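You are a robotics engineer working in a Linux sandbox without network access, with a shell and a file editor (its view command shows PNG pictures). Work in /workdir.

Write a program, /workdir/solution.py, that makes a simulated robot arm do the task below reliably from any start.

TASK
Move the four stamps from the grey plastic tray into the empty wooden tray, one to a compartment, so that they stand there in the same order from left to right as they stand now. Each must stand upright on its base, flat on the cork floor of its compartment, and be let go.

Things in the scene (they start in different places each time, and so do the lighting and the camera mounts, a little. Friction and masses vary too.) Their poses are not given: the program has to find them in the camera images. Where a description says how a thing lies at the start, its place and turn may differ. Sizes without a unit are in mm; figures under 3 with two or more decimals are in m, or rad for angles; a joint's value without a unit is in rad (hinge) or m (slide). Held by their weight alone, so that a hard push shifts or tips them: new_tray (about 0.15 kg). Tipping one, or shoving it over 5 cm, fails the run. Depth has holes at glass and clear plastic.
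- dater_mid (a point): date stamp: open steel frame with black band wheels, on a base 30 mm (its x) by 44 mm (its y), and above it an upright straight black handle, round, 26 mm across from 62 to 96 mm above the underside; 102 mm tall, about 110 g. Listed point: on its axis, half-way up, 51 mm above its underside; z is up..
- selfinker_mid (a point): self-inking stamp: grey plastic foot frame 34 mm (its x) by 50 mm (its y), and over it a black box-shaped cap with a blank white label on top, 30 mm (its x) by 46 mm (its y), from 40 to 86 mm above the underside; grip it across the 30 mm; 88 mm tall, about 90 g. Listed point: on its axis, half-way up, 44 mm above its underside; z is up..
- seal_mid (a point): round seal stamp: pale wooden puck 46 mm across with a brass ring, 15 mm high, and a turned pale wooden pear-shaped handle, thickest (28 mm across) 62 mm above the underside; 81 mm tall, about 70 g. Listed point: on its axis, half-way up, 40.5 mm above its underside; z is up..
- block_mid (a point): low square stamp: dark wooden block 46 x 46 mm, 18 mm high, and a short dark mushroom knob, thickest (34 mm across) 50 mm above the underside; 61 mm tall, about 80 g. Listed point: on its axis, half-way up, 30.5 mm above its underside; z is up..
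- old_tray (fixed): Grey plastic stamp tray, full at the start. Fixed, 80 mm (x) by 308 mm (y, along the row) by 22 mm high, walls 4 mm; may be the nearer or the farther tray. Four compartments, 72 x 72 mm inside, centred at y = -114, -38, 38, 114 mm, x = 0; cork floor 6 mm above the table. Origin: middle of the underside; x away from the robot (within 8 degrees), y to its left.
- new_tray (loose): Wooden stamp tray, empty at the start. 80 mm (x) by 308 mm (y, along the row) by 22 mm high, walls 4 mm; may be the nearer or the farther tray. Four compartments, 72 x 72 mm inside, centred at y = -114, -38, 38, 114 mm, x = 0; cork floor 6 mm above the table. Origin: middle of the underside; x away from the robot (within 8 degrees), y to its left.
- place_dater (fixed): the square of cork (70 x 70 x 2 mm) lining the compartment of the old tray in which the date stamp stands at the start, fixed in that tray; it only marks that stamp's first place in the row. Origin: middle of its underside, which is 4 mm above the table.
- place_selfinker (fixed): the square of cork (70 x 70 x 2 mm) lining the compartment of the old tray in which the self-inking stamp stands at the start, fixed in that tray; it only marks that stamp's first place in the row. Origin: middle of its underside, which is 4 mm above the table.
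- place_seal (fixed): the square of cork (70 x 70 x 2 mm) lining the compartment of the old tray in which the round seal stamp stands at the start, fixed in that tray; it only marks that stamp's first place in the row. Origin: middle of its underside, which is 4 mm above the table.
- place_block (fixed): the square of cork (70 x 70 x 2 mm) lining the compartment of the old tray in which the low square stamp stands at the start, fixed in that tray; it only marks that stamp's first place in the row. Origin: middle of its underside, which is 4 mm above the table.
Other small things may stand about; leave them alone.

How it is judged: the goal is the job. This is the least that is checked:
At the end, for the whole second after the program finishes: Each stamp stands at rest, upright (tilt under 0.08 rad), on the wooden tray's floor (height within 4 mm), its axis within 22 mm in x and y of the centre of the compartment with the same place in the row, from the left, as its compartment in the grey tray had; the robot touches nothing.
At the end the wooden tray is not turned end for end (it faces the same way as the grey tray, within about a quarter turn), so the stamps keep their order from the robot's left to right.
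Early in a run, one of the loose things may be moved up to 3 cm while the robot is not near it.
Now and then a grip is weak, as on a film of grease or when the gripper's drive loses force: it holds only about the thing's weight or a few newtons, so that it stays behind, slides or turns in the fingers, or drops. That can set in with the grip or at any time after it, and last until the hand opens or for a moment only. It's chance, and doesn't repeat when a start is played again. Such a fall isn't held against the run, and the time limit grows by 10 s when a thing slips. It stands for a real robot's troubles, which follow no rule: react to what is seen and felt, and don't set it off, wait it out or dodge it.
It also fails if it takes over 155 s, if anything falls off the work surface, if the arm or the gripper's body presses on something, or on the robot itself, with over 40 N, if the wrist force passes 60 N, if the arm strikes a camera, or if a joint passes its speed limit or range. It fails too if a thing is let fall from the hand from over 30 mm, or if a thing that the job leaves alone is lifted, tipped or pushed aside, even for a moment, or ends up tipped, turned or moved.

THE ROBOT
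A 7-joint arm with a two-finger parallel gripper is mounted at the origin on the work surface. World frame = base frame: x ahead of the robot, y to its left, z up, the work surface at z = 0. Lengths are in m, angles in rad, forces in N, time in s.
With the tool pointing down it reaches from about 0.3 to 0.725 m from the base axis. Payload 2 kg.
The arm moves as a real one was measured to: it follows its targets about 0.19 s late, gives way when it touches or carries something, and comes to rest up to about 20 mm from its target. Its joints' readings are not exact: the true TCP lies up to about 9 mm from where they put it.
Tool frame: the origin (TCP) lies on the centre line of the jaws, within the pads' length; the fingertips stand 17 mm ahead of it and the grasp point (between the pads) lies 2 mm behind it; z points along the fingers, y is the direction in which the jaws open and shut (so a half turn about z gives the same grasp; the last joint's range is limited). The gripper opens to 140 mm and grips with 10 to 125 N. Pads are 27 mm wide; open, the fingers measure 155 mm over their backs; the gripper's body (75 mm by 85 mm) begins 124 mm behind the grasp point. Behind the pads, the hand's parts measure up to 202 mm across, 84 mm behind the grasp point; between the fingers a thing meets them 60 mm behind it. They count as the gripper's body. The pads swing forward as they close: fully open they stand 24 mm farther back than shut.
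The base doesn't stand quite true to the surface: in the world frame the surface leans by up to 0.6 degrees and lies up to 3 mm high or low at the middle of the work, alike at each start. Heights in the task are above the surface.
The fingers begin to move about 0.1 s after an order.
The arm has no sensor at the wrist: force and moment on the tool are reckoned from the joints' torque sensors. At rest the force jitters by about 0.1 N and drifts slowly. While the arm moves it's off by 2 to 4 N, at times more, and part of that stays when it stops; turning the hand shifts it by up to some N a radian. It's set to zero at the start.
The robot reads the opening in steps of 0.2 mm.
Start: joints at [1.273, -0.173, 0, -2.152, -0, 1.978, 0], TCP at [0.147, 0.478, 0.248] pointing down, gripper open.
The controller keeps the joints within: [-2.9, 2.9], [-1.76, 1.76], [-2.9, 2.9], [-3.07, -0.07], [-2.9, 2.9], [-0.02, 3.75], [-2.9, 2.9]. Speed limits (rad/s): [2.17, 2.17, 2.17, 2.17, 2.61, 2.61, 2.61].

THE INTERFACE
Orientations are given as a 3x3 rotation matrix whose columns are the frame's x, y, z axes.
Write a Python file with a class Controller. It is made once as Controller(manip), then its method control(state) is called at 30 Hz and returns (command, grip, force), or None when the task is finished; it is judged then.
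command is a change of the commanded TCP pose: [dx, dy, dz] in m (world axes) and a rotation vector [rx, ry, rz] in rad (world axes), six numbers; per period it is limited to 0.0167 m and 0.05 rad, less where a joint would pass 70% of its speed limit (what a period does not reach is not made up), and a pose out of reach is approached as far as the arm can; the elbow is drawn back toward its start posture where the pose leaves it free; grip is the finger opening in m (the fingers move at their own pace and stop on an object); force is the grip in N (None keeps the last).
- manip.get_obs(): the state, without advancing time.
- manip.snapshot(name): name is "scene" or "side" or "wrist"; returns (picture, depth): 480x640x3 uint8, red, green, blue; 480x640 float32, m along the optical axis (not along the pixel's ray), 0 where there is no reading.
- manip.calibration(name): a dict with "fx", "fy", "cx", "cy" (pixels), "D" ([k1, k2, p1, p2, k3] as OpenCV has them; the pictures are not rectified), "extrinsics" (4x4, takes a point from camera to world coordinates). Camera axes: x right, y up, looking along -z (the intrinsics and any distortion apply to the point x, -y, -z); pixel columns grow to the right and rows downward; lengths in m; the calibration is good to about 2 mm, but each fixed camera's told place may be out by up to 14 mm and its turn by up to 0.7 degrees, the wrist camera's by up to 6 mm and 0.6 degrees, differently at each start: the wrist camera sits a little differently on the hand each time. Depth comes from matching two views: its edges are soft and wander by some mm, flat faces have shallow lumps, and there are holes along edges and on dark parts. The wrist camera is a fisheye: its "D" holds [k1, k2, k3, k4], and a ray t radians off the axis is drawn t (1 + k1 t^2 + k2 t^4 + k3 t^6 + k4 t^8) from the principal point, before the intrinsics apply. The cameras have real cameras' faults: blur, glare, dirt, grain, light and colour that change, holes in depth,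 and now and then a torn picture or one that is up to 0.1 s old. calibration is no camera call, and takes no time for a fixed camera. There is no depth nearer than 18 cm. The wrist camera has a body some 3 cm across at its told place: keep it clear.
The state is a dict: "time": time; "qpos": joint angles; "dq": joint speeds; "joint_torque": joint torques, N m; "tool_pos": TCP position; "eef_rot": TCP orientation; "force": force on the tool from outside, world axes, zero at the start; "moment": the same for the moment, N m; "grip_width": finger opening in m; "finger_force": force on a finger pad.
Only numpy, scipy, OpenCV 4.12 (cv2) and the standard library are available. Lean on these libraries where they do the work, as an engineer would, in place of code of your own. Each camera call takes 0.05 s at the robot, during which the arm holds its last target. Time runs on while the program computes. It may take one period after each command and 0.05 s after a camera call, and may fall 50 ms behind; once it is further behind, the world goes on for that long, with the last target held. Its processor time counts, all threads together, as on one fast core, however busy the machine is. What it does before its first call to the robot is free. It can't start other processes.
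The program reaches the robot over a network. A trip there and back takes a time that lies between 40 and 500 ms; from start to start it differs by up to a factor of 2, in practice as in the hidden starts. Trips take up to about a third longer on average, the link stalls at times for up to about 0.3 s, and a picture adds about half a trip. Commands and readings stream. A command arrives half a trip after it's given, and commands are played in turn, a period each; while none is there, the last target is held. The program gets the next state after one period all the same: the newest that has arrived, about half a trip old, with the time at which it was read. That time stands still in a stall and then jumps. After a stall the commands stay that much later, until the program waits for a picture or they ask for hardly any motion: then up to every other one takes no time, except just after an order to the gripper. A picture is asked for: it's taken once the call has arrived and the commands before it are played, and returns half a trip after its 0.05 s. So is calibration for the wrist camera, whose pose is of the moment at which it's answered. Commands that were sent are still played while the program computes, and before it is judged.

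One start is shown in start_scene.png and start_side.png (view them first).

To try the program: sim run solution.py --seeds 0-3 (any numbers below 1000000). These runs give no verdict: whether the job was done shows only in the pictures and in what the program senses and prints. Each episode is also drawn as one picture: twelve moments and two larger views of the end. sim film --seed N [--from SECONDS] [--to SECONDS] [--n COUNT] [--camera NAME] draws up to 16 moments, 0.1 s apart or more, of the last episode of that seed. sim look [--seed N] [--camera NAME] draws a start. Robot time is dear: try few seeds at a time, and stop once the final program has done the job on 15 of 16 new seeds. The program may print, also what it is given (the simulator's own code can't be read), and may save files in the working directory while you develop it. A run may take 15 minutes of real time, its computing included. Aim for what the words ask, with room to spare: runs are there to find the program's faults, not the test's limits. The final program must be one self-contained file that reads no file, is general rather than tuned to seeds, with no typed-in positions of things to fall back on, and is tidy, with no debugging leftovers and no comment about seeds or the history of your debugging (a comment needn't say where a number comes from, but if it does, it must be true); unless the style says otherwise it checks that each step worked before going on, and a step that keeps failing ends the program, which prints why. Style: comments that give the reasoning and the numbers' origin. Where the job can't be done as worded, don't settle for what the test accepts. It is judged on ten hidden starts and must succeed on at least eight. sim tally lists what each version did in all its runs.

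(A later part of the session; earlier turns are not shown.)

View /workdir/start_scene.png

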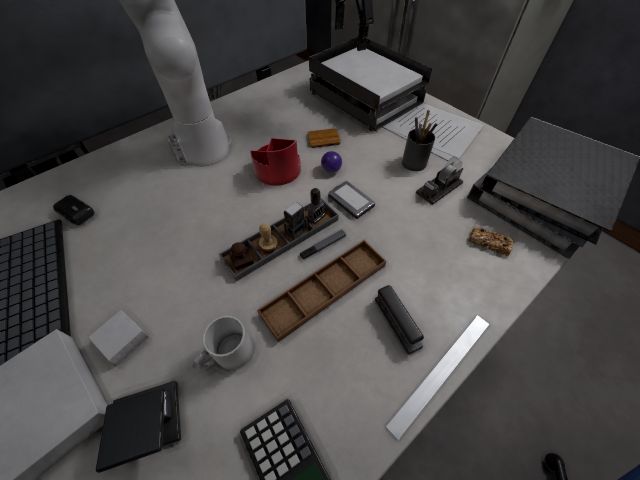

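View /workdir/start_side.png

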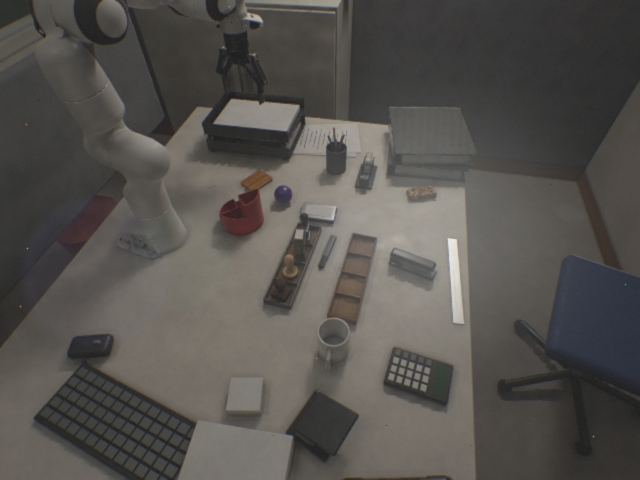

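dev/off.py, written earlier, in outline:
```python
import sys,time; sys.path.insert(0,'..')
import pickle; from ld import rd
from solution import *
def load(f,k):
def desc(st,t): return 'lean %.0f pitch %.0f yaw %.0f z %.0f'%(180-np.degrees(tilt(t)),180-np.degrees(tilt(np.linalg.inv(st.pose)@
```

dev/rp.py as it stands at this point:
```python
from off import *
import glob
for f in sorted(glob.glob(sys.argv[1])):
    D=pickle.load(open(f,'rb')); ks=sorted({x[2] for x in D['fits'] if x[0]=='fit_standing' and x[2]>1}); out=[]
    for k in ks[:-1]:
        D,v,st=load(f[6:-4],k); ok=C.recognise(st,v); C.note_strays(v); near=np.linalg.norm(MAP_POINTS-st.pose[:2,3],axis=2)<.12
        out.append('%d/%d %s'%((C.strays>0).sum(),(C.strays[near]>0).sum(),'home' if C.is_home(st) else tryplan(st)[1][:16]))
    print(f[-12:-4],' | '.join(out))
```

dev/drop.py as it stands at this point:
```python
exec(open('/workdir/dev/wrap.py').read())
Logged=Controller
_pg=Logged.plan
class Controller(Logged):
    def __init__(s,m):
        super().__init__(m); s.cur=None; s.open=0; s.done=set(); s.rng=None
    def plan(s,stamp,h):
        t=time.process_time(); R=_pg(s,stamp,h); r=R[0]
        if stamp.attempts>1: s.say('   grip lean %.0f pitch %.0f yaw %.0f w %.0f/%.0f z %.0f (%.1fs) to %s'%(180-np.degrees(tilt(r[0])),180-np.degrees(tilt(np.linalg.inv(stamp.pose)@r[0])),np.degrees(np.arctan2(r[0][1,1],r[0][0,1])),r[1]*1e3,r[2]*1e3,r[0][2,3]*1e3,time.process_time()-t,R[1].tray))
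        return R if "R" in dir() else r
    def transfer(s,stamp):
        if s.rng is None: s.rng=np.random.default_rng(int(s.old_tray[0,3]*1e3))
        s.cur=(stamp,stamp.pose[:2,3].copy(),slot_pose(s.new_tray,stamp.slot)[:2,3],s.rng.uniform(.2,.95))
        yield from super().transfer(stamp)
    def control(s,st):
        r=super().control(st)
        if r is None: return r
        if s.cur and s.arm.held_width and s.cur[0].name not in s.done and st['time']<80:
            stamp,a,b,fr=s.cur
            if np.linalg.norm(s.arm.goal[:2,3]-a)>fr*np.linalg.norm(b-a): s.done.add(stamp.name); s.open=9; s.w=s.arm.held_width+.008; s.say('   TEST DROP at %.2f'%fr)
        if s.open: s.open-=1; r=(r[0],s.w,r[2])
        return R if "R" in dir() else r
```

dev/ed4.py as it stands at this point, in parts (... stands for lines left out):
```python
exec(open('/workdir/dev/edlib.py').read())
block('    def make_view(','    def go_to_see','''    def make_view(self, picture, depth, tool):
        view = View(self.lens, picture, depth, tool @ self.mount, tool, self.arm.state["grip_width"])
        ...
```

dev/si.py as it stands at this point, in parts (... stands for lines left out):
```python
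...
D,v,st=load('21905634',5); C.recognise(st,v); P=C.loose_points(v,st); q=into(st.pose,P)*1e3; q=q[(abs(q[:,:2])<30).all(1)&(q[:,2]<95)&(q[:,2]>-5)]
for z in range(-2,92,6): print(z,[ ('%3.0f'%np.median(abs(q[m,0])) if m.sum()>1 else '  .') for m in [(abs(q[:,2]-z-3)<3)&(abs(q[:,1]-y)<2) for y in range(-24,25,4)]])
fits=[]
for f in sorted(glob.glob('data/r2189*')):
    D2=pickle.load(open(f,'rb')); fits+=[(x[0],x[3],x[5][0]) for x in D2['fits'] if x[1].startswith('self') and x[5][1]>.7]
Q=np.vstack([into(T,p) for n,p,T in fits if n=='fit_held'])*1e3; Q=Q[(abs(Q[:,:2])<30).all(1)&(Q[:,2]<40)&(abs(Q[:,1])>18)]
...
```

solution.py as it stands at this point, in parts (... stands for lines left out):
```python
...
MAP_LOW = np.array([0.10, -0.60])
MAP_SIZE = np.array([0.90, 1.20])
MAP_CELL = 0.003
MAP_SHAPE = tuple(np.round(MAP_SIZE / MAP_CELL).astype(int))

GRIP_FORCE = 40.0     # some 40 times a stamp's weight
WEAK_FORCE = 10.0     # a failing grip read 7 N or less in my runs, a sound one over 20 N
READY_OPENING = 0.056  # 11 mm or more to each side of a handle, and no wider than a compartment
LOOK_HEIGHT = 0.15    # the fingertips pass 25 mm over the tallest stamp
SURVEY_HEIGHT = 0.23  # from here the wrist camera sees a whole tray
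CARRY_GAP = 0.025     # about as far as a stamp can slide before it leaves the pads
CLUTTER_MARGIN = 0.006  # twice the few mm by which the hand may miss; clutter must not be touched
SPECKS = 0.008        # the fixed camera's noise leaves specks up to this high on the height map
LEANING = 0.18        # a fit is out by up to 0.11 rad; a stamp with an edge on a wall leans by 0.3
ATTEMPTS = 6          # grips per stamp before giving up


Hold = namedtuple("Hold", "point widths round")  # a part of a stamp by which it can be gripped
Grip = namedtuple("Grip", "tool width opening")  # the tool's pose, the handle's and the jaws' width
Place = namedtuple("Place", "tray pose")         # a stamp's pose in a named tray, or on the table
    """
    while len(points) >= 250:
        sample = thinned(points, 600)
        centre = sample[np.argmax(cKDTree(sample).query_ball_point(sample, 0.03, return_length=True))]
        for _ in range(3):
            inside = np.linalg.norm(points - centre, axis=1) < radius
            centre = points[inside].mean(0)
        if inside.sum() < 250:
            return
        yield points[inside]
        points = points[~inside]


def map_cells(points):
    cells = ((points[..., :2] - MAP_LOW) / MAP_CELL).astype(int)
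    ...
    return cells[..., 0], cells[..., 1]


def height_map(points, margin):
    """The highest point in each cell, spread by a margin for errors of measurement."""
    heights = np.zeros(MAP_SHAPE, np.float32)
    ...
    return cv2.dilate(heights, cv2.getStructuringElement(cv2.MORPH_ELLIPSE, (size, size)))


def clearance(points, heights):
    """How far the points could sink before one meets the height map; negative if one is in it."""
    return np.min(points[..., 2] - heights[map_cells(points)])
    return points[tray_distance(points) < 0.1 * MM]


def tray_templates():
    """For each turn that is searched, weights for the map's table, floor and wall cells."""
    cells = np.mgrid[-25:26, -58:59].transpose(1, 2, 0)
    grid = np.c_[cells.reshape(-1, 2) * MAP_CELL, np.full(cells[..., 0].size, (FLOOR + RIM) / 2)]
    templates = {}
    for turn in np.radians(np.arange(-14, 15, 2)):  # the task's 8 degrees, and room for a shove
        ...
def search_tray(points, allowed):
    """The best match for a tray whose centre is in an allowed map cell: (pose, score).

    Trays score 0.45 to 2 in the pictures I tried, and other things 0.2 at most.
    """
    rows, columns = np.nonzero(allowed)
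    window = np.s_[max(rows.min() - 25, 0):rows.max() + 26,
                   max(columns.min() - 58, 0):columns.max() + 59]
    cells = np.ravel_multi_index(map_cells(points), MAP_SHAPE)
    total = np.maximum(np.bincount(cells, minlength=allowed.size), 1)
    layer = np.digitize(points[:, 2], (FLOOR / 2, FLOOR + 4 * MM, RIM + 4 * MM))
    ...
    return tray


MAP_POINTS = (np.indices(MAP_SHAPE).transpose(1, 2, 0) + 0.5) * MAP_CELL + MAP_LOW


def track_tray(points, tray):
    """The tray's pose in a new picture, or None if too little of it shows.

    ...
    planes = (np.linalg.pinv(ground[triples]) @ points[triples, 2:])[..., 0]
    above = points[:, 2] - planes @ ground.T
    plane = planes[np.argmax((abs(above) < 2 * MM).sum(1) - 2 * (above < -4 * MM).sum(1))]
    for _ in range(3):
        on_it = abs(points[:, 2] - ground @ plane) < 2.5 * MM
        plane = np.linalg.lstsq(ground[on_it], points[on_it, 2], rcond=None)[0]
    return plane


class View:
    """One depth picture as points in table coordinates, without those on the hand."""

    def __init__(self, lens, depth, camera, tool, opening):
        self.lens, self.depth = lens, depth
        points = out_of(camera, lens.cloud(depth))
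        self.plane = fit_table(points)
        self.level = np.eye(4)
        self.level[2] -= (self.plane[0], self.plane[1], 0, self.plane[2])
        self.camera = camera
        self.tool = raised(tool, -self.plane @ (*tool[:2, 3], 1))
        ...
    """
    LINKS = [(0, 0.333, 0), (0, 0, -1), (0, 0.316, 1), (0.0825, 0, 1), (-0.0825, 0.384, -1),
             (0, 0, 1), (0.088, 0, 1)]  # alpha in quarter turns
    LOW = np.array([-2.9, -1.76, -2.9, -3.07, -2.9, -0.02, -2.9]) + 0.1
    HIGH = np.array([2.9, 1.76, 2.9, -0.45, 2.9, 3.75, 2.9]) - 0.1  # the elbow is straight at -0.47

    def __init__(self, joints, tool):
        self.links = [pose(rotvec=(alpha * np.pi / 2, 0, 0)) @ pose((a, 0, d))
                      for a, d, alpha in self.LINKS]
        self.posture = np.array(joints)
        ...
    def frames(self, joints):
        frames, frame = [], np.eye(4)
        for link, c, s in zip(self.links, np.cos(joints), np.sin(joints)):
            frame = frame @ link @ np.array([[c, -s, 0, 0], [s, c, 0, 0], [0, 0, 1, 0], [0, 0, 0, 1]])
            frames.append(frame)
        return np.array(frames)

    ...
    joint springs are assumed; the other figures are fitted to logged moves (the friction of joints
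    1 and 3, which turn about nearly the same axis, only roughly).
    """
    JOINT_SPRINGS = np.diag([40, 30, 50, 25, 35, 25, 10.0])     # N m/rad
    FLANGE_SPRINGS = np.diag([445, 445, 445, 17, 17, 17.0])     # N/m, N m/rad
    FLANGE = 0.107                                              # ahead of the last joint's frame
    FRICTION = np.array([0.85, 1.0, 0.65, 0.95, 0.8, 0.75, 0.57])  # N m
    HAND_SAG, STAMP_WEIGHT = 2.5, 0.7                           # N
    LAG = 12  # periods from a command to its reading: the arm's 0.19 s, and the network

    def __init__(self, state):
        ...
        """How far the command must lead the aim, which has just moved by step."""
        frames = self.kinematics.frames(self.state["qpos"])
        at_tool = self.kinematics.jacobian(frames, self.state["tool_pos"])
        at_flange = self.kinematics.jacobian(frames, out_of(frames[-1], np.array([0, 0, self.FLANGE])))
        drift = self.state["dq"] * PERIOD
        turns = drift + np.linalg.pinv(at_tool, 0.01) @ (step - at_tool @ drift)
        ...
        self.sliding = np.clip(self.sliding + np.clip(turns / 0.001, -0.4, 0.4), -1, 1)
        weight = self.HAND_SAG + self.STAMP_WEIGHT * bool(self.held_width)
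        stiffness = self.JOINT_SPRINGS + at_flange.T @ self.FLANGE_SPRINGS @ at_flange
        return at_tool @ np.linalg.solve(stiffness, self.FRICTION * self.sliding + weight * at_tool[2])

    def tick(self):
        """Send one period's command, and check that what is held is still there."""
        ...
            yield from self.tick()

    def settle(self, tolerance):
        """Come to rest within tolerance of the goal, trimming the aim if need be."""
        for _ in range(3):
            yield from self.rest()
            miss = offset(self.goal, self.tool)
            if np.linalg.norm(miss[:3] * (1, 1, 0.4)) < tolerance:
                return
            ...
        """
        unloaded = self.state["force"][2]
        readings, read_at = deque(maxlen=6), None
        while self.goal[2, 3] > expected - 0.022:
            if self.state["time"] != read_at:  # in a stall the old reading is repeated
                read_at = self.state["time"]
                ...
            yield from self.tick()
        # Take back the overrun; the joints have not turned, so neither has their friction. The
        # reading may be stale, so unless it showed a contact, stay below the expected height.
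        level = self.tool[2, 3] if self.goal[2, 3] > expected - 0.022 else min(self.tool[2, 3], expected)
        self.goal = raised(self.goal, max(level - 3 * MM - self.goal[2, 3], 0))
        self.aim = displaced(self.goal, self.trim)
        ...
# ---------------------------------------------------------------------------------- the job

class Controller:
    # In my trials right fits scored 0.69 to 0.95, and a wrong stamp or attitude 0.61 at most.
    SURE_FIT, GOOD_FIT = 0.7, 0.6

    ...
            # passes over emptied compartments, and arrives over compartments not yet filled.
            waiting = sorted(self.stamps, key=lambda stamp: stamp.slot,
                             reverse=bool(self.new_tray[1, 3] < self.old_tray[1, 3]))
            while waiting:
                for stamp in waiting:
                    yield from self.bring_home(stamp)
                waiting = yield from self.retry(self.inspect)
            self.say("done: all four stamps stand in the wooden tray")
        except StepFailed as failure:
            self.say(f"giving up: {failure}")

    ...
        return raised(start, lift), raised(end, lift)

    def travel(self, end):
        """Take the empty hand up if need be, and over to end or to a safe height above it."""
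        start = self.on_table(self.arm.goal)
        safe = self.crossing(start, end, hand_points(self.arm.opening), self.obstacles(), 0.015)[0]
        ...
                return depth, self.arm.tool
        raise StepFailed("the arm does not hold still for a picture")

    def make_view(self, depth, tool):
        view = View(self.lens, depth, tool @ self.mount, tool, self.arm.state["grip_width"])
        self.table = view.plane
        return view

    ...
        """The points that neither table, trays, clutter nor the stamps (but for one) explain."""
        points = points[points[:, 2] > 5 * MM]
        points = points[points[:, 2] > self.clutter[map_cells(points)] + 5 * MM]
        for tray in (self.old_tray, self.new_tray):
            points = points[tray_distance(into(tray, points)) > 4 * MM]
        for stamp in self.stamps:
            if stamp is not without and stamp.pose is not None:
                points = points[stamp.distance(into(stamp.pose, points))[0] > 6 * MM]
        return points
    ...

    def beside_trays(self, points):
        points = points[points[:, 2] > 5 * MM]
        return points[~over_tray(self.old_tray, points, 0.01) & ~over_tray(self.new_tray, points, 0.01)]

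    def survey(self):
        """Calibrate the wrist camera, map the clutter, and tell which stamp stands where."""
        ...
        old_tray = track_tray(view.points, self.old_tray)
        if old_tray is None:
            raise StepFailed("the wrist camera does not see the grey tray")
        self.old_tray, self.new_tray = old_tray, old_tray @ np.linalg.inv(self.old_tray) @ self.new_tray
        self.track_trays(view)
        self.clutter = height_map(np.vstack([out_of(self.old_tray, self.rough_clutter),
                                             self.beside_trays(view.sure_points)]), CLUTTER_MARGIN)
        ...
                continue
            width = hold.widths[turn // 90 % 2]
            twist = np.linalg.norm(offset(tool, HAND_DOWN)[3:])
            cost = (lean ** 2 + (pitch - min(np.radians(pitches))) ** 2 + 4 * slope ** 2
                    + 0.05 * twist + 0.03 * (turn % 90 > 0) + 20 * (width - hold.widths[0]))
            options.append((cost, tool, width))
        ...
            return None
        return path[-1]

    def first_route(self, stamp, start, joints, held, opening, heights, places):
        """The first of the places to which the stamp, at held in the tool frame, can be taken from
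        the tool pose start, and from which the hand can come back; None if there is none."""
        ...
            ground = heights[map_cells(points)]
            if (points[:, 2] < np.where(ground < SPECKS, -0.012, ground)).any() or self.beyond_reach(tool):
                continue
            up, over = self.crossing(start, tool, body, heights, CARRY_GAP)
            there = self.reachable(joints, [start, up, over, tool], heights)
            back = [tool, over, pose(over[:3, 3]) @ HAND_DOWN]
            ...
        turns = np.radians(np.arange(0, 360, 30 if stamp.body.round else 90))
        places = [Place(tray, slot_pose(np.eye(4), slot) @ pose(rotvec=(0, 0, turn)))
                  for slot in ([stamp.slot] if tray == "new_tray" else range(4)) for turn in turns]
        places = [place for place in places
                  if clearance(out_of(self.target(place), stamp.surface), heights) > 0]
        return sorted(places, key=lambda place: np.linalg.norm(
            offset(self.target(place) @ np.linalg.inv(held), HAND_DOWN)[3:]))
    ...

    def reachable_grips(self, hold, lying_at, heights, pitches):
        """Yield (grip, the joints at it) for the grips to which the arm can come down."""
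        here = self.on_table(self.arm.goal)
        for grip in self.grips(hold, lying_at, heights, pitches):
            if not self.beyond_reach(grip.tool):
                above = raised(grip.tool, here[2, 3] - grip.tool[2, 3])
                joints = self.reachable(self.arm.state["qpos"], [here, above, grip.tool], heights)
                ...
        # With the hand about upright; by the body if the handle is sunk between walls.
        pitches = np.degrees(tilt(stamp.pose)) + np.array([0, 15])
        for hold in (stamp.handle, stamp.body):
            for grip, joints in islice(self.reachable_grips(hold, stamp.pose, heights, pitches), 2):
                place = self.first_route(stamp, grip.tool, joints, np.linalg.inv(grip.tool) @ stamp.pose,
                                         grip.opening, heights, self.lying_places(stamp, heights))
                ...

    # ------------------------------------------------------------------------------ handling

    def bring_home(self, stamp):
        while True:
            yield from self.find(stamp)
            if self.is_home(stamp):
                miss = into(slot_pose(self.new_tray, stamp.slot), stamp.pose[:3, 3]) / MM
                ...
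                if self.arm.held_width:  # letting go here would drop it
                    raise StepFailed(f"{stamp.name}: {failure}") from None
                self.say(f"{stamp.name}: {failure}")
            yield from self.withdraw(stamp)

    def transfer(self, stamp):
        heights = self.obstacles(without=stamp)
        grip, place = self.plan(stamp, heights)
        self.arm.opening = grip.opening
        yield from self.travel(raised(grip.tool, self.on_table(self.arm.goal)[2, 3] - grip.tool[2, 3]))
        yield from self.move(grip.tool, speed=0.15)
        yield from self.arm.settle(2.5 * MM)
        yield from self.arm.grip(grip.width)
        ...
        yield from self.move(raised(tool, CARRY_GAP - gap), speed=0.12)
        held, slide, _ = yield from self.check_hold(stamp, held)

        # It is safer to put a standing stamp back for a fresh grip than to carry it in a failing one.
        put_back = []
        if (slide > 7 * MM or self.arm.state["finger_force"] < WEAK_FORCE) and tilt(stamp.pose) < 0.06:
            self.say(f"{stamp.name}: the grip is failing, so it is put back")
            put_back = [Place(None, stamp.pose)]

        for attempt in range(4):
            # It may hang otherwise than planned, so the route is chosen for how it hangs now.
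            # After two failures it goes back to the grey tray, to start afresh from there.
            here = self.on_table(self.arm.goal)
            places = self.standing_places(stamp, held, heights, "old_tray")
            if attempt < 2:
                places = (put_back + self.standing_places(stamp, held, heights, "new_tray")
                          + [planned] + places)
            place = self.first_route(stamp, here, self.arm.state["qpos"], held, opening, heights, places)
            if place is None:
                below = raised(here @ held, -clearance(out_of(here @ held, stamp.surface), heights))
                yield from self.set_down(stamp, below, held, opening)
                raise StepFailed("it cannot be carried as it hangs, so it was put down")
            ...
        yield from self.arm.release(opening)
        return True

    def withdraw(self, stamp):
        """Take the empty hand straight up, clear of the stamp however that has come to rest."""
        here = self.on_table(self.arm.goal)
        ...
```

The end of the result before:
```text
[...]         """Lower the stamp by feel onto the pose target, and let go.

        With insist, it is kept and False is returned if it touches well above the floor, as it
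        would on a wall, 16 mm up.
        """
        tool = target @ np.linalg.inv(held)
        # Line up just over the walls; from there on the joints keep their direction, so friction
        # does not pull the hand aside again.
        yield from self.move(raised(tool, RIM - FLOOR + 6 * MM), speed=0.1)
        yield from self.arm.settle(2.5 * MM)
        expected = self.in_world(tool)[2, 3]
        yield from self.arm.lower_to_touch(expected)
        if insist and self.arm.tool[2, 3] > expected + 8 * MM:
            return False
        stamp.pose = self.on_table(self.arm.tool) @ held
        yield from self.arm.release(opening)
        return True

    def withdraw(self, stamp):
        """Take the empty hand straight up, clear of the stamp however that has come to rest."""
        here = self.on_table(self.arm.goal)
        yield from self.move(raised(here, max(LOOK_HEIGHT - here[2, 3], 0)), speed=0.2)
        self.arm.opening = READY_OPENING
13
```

```bash
cd /workdir/dev; export OMP_NUM_THREADS=1 OPENBLAS_NUM_THREADS=1; python3 - <<'E'
from off import *
import glob
for kf,kh in((10,11),(20,21)):
    C.strays*=0; D,v,st=load('22072331',kf); C.recognise(st,v); C.note_strays(v); H=C.obstacles(st); g,pl=C.plan(st,H); hp=np.linalg.inv(g.tool)@st.pose; tgt=C.target(pl)
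    K=C.arm.kinematics; j0=next(C.reachable_grips(st.body if kf==10 else st.handle,st.pose,H,[100] if kf==10 else [72]))[1]
    D,v,st=load('22072331',kh); held=np.linalg.inv(v.tool)@[x for x in D['fits'] if x[2]==kh][-1][5][0]
    print('held diff',offset(held,hp)*[1e3,1e3,1e3,1,1,1],'q',C.arm.state['qpos'],j0)
    for h in(hp,held):
        tool=tgt@np.linalg.inv(h); P=out_of(tool,hand_points(g.opening)); gr=H[map_cells(P)]; up,over=C.crossing(v.tool,tool,np.vstack([hand_points(g.opening),out_of(h,st.surface[:300])]),H,.025)
        K.LOW=Kinematics.LOW-.1;K.HIGH=Kinematics.HIGH+.1; j=C.reachable(C.arm.state['qpos'],[v.tool,up,over,tool],H); del K.LOW,K.HIGH
        print('  clear',(P[:,2]-np.where(gr<SPECKS,-.012,gr)).min()*1e3,C.beyond_reach(tool),C.reachable(C.arm.state['qpos'],[v.tool,up,over,tool],H) is not None,j)
rng=np.random.default_rng(0); E=[]
for f in sorted(glob.glob('data/r218[89]*')):
    for k in (1,2,3,4,6):
        D=rd(f); sh=D['shots'][k]; t=pose(sh['st']['tool_pos']); t[:3,:3]=sh['st']['eef_rot']; v=View(Lens(D['cal']['wrist']),sh['d'],t@D['shots'][2]['mount'],t,sh['st']['grip_width']); true=D['shots'][k+1]['new']; row=[]
        for a in np.arange(8)*np.pi/4:
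            r=track_tray(v.points,pose((.031*np.cos(a),.031*np.sin(a),0))@true@pose(rotvec=(0,0,rng.uniform(-.1,.1)))); row.append(-1 if r is None else np.linalg.norm((r-true)[:2,3])*1e3)
        E.append((min(row),max(row)))
print(np.round(E).astype(int).reshape(-1,10))
E
```

```text
held diff [-3.38 -3.1   0.59  3.09  0.   -0.54] q [ 0.18  0.05  0.   -2.33  0.02  2.39  0.15] [ 0.57  0.13 -0.39 -2.36  0.09  2.48  0.09]
  clear 7.367532167135718 False True [ 0.24  0.44 -0.56 -2.    0.37  2.31  0.49]
  clear -363.5503563602826 True False None
held diff [151.37  -2.1   30.41   0.     2.85  -0.01] q [-0.03  0.29 -0.15 -2.12 -0.45  2.57  1.27] [ 0.1   0.39 -0.29 -2.14 -0.37  2.69 -1.9 ]
  clear 15.8791300776671 False False None
  clear -454.1367842541677 True False None
[[0 0 0 0 0 0 0 0 0 0]
 [0 0 0 0 0 0 0 0 0 0]
 [0 0 0 0 0 0 0 0 0 0]
 [0 0 0 0 0 0 0 0 0 0]
 [0 0 0 0 0 0 0 0 0 0]
 [0 0 0 0 0 0 0 0 0 0]
 [0 0 0 0 0 0 0 0 0 0]
 [0 0 0 0 0 0 0 0 0 0]]
```

```bash
cd /workdir/dev; export OMP_NUM_THREADS=1 OPENBLAS_NUM_THREADS=1; python3 - <<'E'
from off import *
for kf,kh in((10,11),(12,13),(20,21)):
    C.strays*=0; D,v,st=load('22072331',kf); st.pose=D['shots'][kh]['poses'][0]; C.note_strays(v); H=C.obstacles(st); g,pl=C.plan(st,H); hp=np.linalg.inv(g.tool)@st.pose; tgt=C.target(pl); print(desc(st,g.tool),pl.tray,tgt[:3,3])
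    K=C.arm.kinematics
    D,v,st=load('22072331',kh); held=np.linalg.inv(v.tool)@[x for x in D['fits'] if x[2]==kh][-1][5][0]
    print('held diff',offset(held,hp)*[1e3,1e3,1e3,1,1,1],'q',C.arm.state['qpos'])
    for h in(hp,held):
        tool=tgt@np.linalg.inv(h); P=out_of(tool,hand_points(g.opening)); gr=H[map_cells(P)]; up,over=C.crossing(v.tool,tool,np.vstack([hand_points(g.opening),out_of(h,st.surface[:300])]),H,.025)
        K.LOW=Kinematics.LOW-.1;K.HIGH=Kinematics.HIGH+.1; j=C.reachable(C.arm.state['qpos'],[v.tool,up,over,tool],H); del K.LOW,K.HIGH
        print('  clear',(P[:,2]-np.where(gr<SPECKS,-.012,gr)).min()*1e3,C.beyond_reach(tool),C.reachable(C.arm.state['qpos'],[v.tool,up,over,tool],H) is not None,j, j is not None and C.reachable(j,[tool,over,pose(over[:3,3])@HAND_DOWN],H))
E
```

```text
lean 1 pitch 100 yaw -89 z 41 None [ 0.58 -0.19  0.02]
held diff [-3.38 -3.11  0.49 -0.   -0.01  0.  ] q [ 0.18  0.05  0.   -2.33  0.02  2.39  0.15]
  clear 7.099490015741394 False True [ 0.24  0.44 -0.56 -2.    0.37  2.31  0.49] [ 0.09  0.28 -0.39 -2.02  0.14  2.28 -1.94]
  clear -31.63525693334164 False True [ 0.24  0.43 -0.57 -2.01  0.37  2.33  0.48] [ 0.09  0.28 -0.4  -2.02  0.14  2.27 -1.95]
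lean 0 pitch 102 yaw -92 z 41 None [ 0.65 -0.17  0.02]
held diff [-3.15 -4.44 -0.72 -0.   -0.01 -0.  ] q [ 0.2   0.05 -0.02 -2.33  0.    2.39  0.21]
  clear 24.330994324666428 False True [ 0.08  0.59 -0.38 -1.71  0.19  2.2  -0.85] [-0.05  0.44 -0.25 -1.78  0.13  2.21 -1.93]
  clear 23.26748087131386 False True [ 0.07  0.6  -0.38 -1.7   0.21  2.2  -0.87] [-0.06  0.46 -0.24 -1.76  0.13  2.2  -1.93]
lean 20 pitch 72 yaw -152 z 23 new_tray [0.46 0.1  0.01]
held diff [-4.95 -1.99 -0.36 -0.01 -0.   -0.  ] q [-0.03  0.29 -0.15 -2.12 -0.45  2.57  1.27]
  clear 2.5496338752490355 False True [ 0.96  0.75 -0.23 -1.71 -0.66  1.45 -0.57] [ 0.74 -0.16 -0.5  -2.39 -0.1   2.25 -1.26]
  clear -0.5954159644472323 False True [ 0.95  0.77 -0.23 -1.69 -0.65  1.45 -0.57] [ 0.73 -0.15 -0.49 -2.38 -0.09  2.25 -1.27]
```

```bash
cd /workdir; cat > dev/ed7.py <<'E'
exec(open('/workdir/dev/edlib.py').read())
block('    def first_route(','            up, over = self.crossing(start, tool','''    def first_route(self, stamp, start, joints, held, opening, heights, places, spare=6 * MM):
        """The first of the places to which the stamp, at held in the tool frame, can be taken from
        the tool pose start, and from which the hand can come back; None if there is none.

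        spare is extra room all round the hand: a leaning hand grips up to 6 mm off its plan.
        """
        hand = hand_points(opening)
        body = np.vstack([hand, out_of(held, stamp.surface[:300])])
        # On the bare table the pads may touch down a little before a lying stamp does.
        ground = np.where(heights < SPECKS, np.float32(-0.012), heights + np.float32(spare))
        ground = spread(ground, spare)
        for place in places:
            tool = self.target(place) @ np.linalg.inv(held)
            if clearance(out_of(tool, hand), ground) < 0 or self.beyond_reach(tool):
                continue
''')
block('def height_map(','def clearance(','''def spread(heights, margin):
    """Widen everything on a height map by a margin for errors of measurement."""
    size = 2 * round(margin / MAP_CELL) + 1
    return cv2.dilate(heights, cv2.getStructuringElement(cv2.MORPH_ELLIPSE, (size, size)))


def height_map(points, margin):
    heights = np.zeros(MAP_SHAPE, np.float32)
    np.maximum.at(heights, map_cells(points), points[:, 2].astype(np.float32))
    return spread(heights, margin)


''')
rep('''            place = self.first_route(stamp, here, self.arm.state["qpos"], held, opening, heights, places)
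''','''            place = self.first_route(stamp, here, self.arm.state["qpos"], held, opening, heights,
                                     places, spare=0)
''')
rep('''        places = [place for place in places
                  if clearance(out_of(self.target(place), stamp.surface), heights) > 0]''','''        places = [place for place in places
                  if clearance(out_of(self.target(place), stamp.surface), heights) > FLOOR - SPECKS]''')
rep('''            while waiting:
                for stamp in waiting:
                    yield from self.bring_home(stamp)
                waiting = yield from self.retry(self.inspect)
            self.say("done: all four stamps stand in the wooden tray")
''','''            for _ in range(3):
                for stamp in waiting:
                    yield from self.bring_home(stamp)
                waiting = yield from self.retry(self.inspect)
                if not waiting:
                    self.say("done: all four stamps stand in the wooden tray")
                    return
            raise StepFailed(f"the {waiting[0].name} does not stay in place")
''')
rep('self.withdraw(stamp)','self.withdraw()')
rep('def withdraw(self, stamp)','def withdraw(self)')
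block('    LOW = np.array([-2.9','\n    def __init__(self, joints','''    # The task's limits less a margin, and tighter for two joints: the elbow is straight at -0.47,
    # and joint 6 is kept from folding the hand and its camera back toward the forearm.
    LOW = np.array([-2.9, -1.76, -2.9, -3.07, -2.9, 0.6, -2.9]) + 0.1
    HIGH = np.array([2.9, 1.76, 2.9, -0.45, 2.9, 3.75, 2.9]) - 0.1
''')
block('GRIP_FORCE = 40.0','Hold = namedtuple','''GRIP_FORCE = 40.0       # some 40 times a stamp's weight
WEAK_FORCE = 10.0       # measured: a failing grip reads 7 N or less, a sound one over 20 N
READY_OPENING = 0.056   # 11 mm or more to each side of a handle, and narrower than a compartment
LOOK_HEIGHT = 0.15      # the fingertips pass 25 mm over the tallest stamp
SURVEY_HEIGHT = 0.23    # from here the wrist camera sees a whole tray
CARRY_GAP = 0.025       # about as far as a stamp can slide before it leaves the pads
CLUTTER_MARGIN = 0.006  # about twice what the upright hand misses by
SPECKS = 0.008          # the fixed camera's noise leaves specks up to this high on the height map
LEANING = 0.18          # measured fits are out by 0.11 rad at most; an edge on a wall gives 0.3
ATTEMPTS = 6            # grips per stamp before giving up

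''')
rep('# In my trials right fits scored 0.69 to 0.95, and a wrong stamp or attitude 0.61 at most.','# Measured: right fits score about 0.7 to 0.95, and a wrong stamp or attitude mostly below 0.6.')
rep('Trays score 0.45 to 2 in the pictures I tried, and other things 0.2 at most.','Measured: a whole tray scores 0.45 to 2, one compartment about 0.35, other things up to 0.2.')
rep('''        centre = sample[np.argmax(cKDTree(sample).query_ball_point(sample, 0.03, return_length=True))]
''','''        neighbours = cKDTree(sample).query_ball_point(sample, 0.03, return_length=True)
        centre = sample[np.argmax(neighbours)]
''')
rep('''            frame = frame @ link @ np.array([[c, -s, 0, 0], [s, c, 0, 0], [0, 0, 1, 0], [0, 0, 0, 1]])
''','''            turn = np.array([[c, -s, 0, 0], [s, c, 0, 0], [0, 0, 1, 0], [0, 0, 0, 1]])
            frame = frame @ link @ turn
''')
block('    JOINT_SPRINGS =','    LAG = 12','''    JOINT_SPRINGS = np.diag([40, 30, 50, 25, 35, 25, 10.0])        # N m/rad
    FLANGE_SPRINGS = np.diag([445, 445, 445, 17, 17, 17.0])        # N/m, N m/rad
    FRICTION = np.array([0.85, 1.0, 0.65, 0.95, 0.8, 0.75, 0.57])  # N m
    HAND_SAG, STAMP_WEIGHT = 2.5, 0.7                              # N
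    FLANGE = np.array([0, 0, 0.107])  # in the last joint's frame, as published for the Panda
''')
rep('out_of(frames[-1], np.array([0, 0, self.FLANGE]))','out_of(frames[-1], self.FLANGE)')
rep('''        return at_tool @ np.linalg.solve(stiffness, self.FRICTION * self.sliding + weight * at_tool[2])
''','''        torques = self.FRICTION * self.sliding + weight * at_tool[2]
        return at_tool @ np.linalg.solve(stiffness, torques)
''')
rep('''        """Come to rest within tolerance of the goal, trimming the aim if need be."""''','''        """Come to rest within tolerance of the goal, trimming the aim if need be.

        Height counts for less: the pads are long, and stamps are set down by feel.
        """''')
rep('''        while self.goal[2, 3] > expected - 0.022:''','''        lowest = expected - 0.022
        while self.goal[2, 3] > lowest:''')
rep('if self.goal[2, 3] > expected - 0.022 else','if self.goal[2, 3] > lowest else')
rep('''        return points[~over_tray(self.old_tray, points, 0.01) & ~over_tray(self.new_tray, points, 0.01)]
''','''        for tray in (self.old_tray, self.new_tray):
            points = points[~over_tray(tray, points, 0.01)]
        return points
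''')
rep('''        self.old_tray, self.new_tray = old_tray, old_tray @ np.linalg.inv(self.old_tray) @ self.new_tray
''','''        self.new_tray = old_tray @ np.linalg.inv(self.old_tray) @ self.new_tray
        self.old_tray = old_tray
''')
block('''            for grip, joints in islice(self.reachable_grips(hold, stamp.pose''','                if place:','''            grips = self.reachable_grips(hold, stamp.pose, heights, pitches)
            for grip, joints in islice(grips, 2):
                held = np.linalg.inv(grip.tool) @ stamp.pose
                place = self.first_route(stamp, grip.tool, joints, held, grip.opening, heights,
                                         self.lying_places(stamp, heights))
''')
rep('''        yield from self.travel(raised(grip.tool, self.on_table(self.arm.goal)[2, 3] - grip.tool[2, 3]))
''','''        here = self.on_table(self.arm.goal)
        yield from self.travel(raised(grip.tool, here[2, 3] - grip.tool[2, 3]))
''')
rep('''        # It is safer to put a standing stamp back for a fresh grip than to carry it in a failing one.
        put_back = []
        if (slide > 7 * MM or self.arm.state["finger_force"] < WEAK_FORCE) and tilt(stamp.pose) < 0.06:
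''','''        # A standing stamp is put back for a fresh grip rather than carried in a failing one.
        # With a sound grip the stamp is seen up to about 5 mm from where it is expected.
        failing = slide > 7 * MM or self.arm.state["finger_force"] < WEAK_FORCE
        put_back = []
        if failing and tilt(stamp.pose) < 0.06:
''')
rep('''        self.level = np.eye(4)
''','''        self.level = np.eye(4)  # shears world coordinates into table coordinates
''')
rep('''            cost = (lean ** 2''','''            # Prefer a hand that is upright, little turned and square to the stamp, with level
            # jaws across the narrow side.
            cost = (lean ** 2''')
rep('''    def transfer(self, stamp):
''','''    def transfer(self, stamp):
        """One grip and one carry."""
''')
rep('''    def bring_home(self, stamp):
''','''    def bring_home(self, stamp):
        """Look and transfer in turn, until a look shows the stamp in its compartment."""
''')
rep('''    def make_view(self, depth, tool):
''','''    def make_view(self, depth, tool):
        """Level a wrist picture, and take the table's height from it."""
''')
rep('''        """Take the empty hand up if''','''        """Take the empty hand up if''')
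rep('''MAP_POINTS = (np.indices(MAP_SHAPE).transpose(1, 2, 0) + 0.5) * MAP_CELL + MAP_LOW


''','')
rep('''.astype(int))

GRIP_FORCE''','''.astype(int))
MAP_POINTS = (np.indices(MAP_SHAPE).transpose(1, 2, 0) + 0.5) * MAP_CELL + MAP_LOW

GRIP_FORCE''')
rep('''    cells = np.mgrid[-25:26, -58:59].transpose(1, 2, 0)
''','''    rows, columns = TEMPLATE_HALF
    cells = np.mgrid[-rows:rows + 1, -columns:columns + 1].transpose(1, 2, 0)
''')
rep('''def tray_templates():''','''TEMPLATE_HALF = (25, 58)  # map cells: a turned tray and its border


def tray_templates():''')
rep('''    rows, columns = np.nonzero(allowed)
    window = np.s_[max(rows.min() - 25, 0):rows.max() + 26,
                   max(columns.min() - 58, 0):columns.max() + 59]
''','''    window = tuple(slice(max(index.min() - half, 0), index.max() + half + 1)
                   for index, half in zip(np.nonzero(allowed), TEMPLATE_HALF))
''')
save()
E
python3 dev/ed7.py; awk 'length>100' solution.py; cd dev; export OMP_NUM_THREADS=1 OPENBLAS_NUM_THREADS=1; for i in 0 1 2; do python3 bench.py $i > b$i.txt 2>&1 & done; python3 rp.py 'data/r2189*'; wait; tail -qn1 b[012].txt; cd ..; sim run dev/drop.py --seeds 19,22,23 | grep -v fit_standing
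```

```text
21895708 164/0 lean 1 pitch 0 y | 280/29 home | 0/0 lean 1 pitch 0 y | 26/0 home | 0/0 lean 0 pitch 0 y | 0/0 home | 343/0 lean 0 pitch 0 y | 0/0 home
21896484 0/0 lean 1 pitch 0 y | 258/37 home | 0/0 lean 0 pitch 0 y | 31/0 home | 0/0 lean 0 pitch 0 y | 0/0 home | 164/0 lean 0 pitch 0 y | 0/0 home
21896889 149/0 lean 0 pitch 0 y | 312/17 home | 0/0 lean 0 pitch 0 y | 39/0 home | 0/0 lean 1 pitch 0 y | 0/0 home | 85/0 lean 1 pitch 0 y | 0/0 home
21898487 0/0 lean 0 pitch 0 y | 238/0 home | 17/0 lean 0 pitch 0 y | 76/0 home | 70/0 lean 1 pitch 0 y | 81/0 home | 243/0 lean 0 pitch 0 y | 95/22 home
Counter({'None': 23, 'new_tray': 15, 'FAIL': 1, 'old_tray': 1}) [0.1 0.9 2. ]
Counter({'new_tray': 21, 'None': 9, 'old_tray': 7, 'FAIL': 3}) [ 0.1   1.35 11.9 ]
Counter({'None': 25, 'new_tray': 12, 'old_tray': 3}) [0.3 1.8 4.1]
seed 19: ran (164.2 s, 11.69 s of it while the program computed)
  peaks (forces smoothed over 0.04 s; joint_speed as a share of its limit): {'wrist_N': 7.55, 'joint_speed': 0.53}
  printed:
      4.2 s  from the left: seal, date stamp, self-inking stamp, block stamp
     11.1 s     TEST DROP at 0.28
     11.8 s  seal: it slipped out of the fingers
     14.0 s     #4 fit_anyhow seal 0.89 [597. 161.  25.] tilt 1.76 yaw 60
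     14.0 s     grip lean 51 pitch 50 yaw 82 w 28/44 z 26 (0.0s) to new_tray
     21.9 s     #5 fit_held seal 0.90 [592. 159.  72.] tilt 1.72 yaw 57 d=[-3.3 -3.1 -2.3] swing 0.06
     31.9 s     settle 2.2s [0.6 1.8 5.4] [ 1.  -0.2 -0.3] -> [-1.5 -0.2 -1. ]
     37.9 s  seal: in place, -0, -0 mm off the middle
     44.0 s     #9 fit_held date stamp 0.93 [656.  74.  42.] tilt 0.01 yaw -9 d=[-0.5  2.1 -7.7] swing 0.01
     44.0 s  date stamp: the grip is failing, so it is put back
     50.6 s     grip lean 2 pitch 0 yaw -11 w 26/52 z 88 (0.0s) to new_tray
     55.0 s     settle 3.0s [ 1.3 -3.1 -3.4] [ 0.  -0.  -0.1] -> [-0.5  0.2  3.4]
     57.3 s     #12 fit_held date stamp 0.94 [656.  76.  50.] tilt 0.02 yaw -8 d=[ 3.2  2.1 -1.4] swing 0.05
     58.1 s     TEST DROP at 0.59
     58.8 s  date stamp: it slipped out of the fingers
     60.4 s     #13 fit_anyhow date stamp 0.77 [537. 107.  19.] tilt 1.32 yaw 178
     60.4 s     grip lean 2 pitch 76 yaw 38 w 26/52 z 42 (0.9s) to None
     73.6 s     touch dz -6.7 lateral [-1.6  4.1]
     76.9 s     #16 fit_anyhow date stamp 0.73 [ 622. -230.   15.] tilt 1.61 yaw -95
     76.9 s     grip lean 15 pitch 107 yaw -152 w 26/52 z 23 (5.4s) to None
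     88.7 s     #17 fit_held date stamp 0.87 [ 625. -227.   63.] tilt 1.59 yaw -142 d=[-0.9  3.4 -3.1] swing 0.02
     98.8 s     #19 fit_anyhow date stamp 0.71 [ 653. -173.   15.] tilt 1.60 yaw -140
     98.8 s     grip lean 20 pitch 72 yaw -65 w 26/52 z 23 (0.1s) to old_tray
    104.4 s     #20 fit_held date stamp 0.92 [ 655. -164.   66.] tilt 1.62 yaw -166 d=[-0.6  6.7 -1.1] swing 0.07
    121.3 s     grip lean 1 pitch 0 yaw -7 w 26/52 z 88 (0.0s) to new_tray
    133.6 s  date stamp: in place, -0, 1 mm off the middle
    147.3 s  self-inking stamp: in place, 3, 0 mm off the middle
    160.6 s  block stamp: in place, 1, -1 mm off the middle
    162.4 s  done: all four stamps stand in the wooden tray
    /workdir/dev/data/r22122111.pkl
seed 22: ran (29.47 s, 3.47 s of it while the program computed)
  peaks (forces smoothed over 0.04 s; joint_speed as a share of its limit): {'wrist_N': 2.21, 'joint_speed': 0.37}
  printed:
      3.6 s  from the left: self-inking stamp, date stamp, block stamp, seal
     10.3 s     #3 fit_held self-inking stamp 0.85 [510. 210.  45.] tilt 0.00 yaw 3 d=[-2.5  2.  -5.7] swing 0.00
     11.1 s     TEST DROP at 0.55
     11.8 s  self-inking stamp: it slipped out of the fingers
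     13.6 s     #4 fit_anyhow self-inking stamp 0.67 [604. 167.  27.] tilt 1.62 yaw 1
     15.6 s     #5 fit_anyhow self-inking stamp 0.47 [613. 170.  34.] tilt 1.61 yaw -86
     17.7 s     #6 fit_anyhow self-inking stamp 0.47 [615. 167.  33.] tilt 1.60 yaw -51
     19.9 s     #7 fit_anyhow self-inking stamp 0.70 [606. 167.  27.] tilt 1.61 yaw -1
     21.8 s     #8 fit_anyhow self-inking stamp 0.47 [614. 162.  34.] tilt 1.60 yaw 128
     23.6 s     #9 fit_anyhow self-inking stamp 0.56 [616. 167.  34.] tilt 1.60 yaw 121
     23.6 s     #9 fit_anyhow self-inking stamp 0.25 [451. 309.   7.] tilt 1.55 yaw 59
     25.6 s     #10 fit_anyhow self-inking stamp 0.73 [610. 168.  27.] tilt 1.61 yaw -2
     27.8 s     #11 fit_anyhow self-inking stamp 0.47 [612. 163.  34.] tilt 1.60 yaw 110
     27.8 s  giving up: the self-inking stamp cannot be found
    /workdir/dev/data/r22093323.pkl
seed 23: stopped at 175.01 s: out of time (175.01 s, 17.61 s of it while the program computed)
  peaks (forces smoothed over 0.04 s; joint_speed as a share of its limit): {'wrist_N': 6.85, 'joint_speed': 0.57}
  printed:
      3.8 s  from the left: self-inking stamp, date stamp, seal, block stamp
     12.0 s     TEST DROP at 0.87
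     12.8 s  self-inking stamp: it slipped out of the fingers
     15.0 s     #4 fit_anyhow self-inking stamp 0.81 [670. 240.  23.] tilt 1.33 yaw 174
     15.0 s     grip lean 2 pitch 76 yaw 74 w 46/72 z 43 (0.1s) to None
     21.3 s     #5 fit_held self-inking stamp 0.93 [666. 239.  64.] tilt 1.34 yaw 172 d=[-6.3 -1.7 -1.7] swing 0.01
     30.4 s     #7 fit_anyhow self-inking stamp 0.82 [604. 171.  18.] tilt 1.60 yaw 43
     30.4 s     grip lean 20 pitch 72 yaw -29 w 46/72 z 23 (0.0s) to new_tray
     34.8 s  self-inking stamp: it slipped out of the fingers
     37.5 s     #8 fit_anyhow self-inking stamp 0.82 [606. 173.  17.] tilt 1.60 yaw 61
     37.5 s     grip lean 20 pitch 72 yaw -24 w 46/72 z 23 (0.0s) to new_tray
     43.4 s     #9 fit_held self-inking stamp 0.89 [604. 181.  68.] tilt 1.61 yaw 47 d=[-2.2  5.1 -1.3] swing 0.01
     49.2 s     #10 fit_held self-inking stamp 0.92 [688. 246.  42.] tilt 0.09 yaw -5 d=[-0.9 -0.9 -1.5] swing 0.08
     58.2 s  self-inking stamp: in place, -0, 6 mm off the middle
     65.5 s     TEST DROP at 0.34
     66.2 s  date stamp: it slipped out of the fingers
     68.2 s     #14 fit_anyhow date stamp 0.69 [565. 113.  13.] tilt 1.30 yaw -179
     68.2 s  date stamp: there is no way to grip it and stand it up
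     78.3 s     #15 fit_anyhow date stamp 0.72 [565. 115.  13.] tilt 1.30 yaw -5
     78.3 s     grip lean 1 pitch 74 yaw -92 w 26/52 z 42 (3.2s) to None
     95.8 s     touch dz -4.4 lateral [-1.   3.3]
     99.4 s     #18 fit_anyhow date stamp 0.75 [ 505. -206.   14.] tilt 1.60 yaw 126
     99.4 s     grip lean 19 pitch 72 yaw -154 w 26/42 z 23 (0.1s) to old_tray
    107.0 s  date stamp: it slipped out of the fingers
    111.9 s     #19 fit_anyhow date stamp 0.73 [ 501. -209.   14.] tilt 1.60 yaw -29
    113.6 s     #20 fit_anyhow date stamp 0.75 [ 504. -208.   15.] tilt 1.60 yaw -83
    113.6 s     grip lean 20 pitch 72 yaw -154 w 26/42 z 23 (0.1s) to old_tray
    121.5 s     settle 2.4s [-1.8  1.8  0.2] [ 0.  -0.2  0. ] -> [1.1 0.  0.1]
    124.5 s     #21 fit_held date stamp 0.91 [ 507. -204.   63.] tilt 1.61 yaw -82 d=[4.2 4.2 0.5] swing 0.06
    135.9 s     grip lean 0 pitch 0 yaw -10 w 26/52 z 88 (0.0s) to new_tray
    148.2 s  date stamp: in place, -1, -1 mm off the middle
    164.0 s  seal: in place, 2, -1 mm off the middle
seed 19 drawn, picture: /workdir/pics/film_40_19.png
seed 22 drawn, picture: /workdir/pics/film_40_22.png
seed 23 drawn, picture: /workdir/pics/film_40_23.png
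3 run
```

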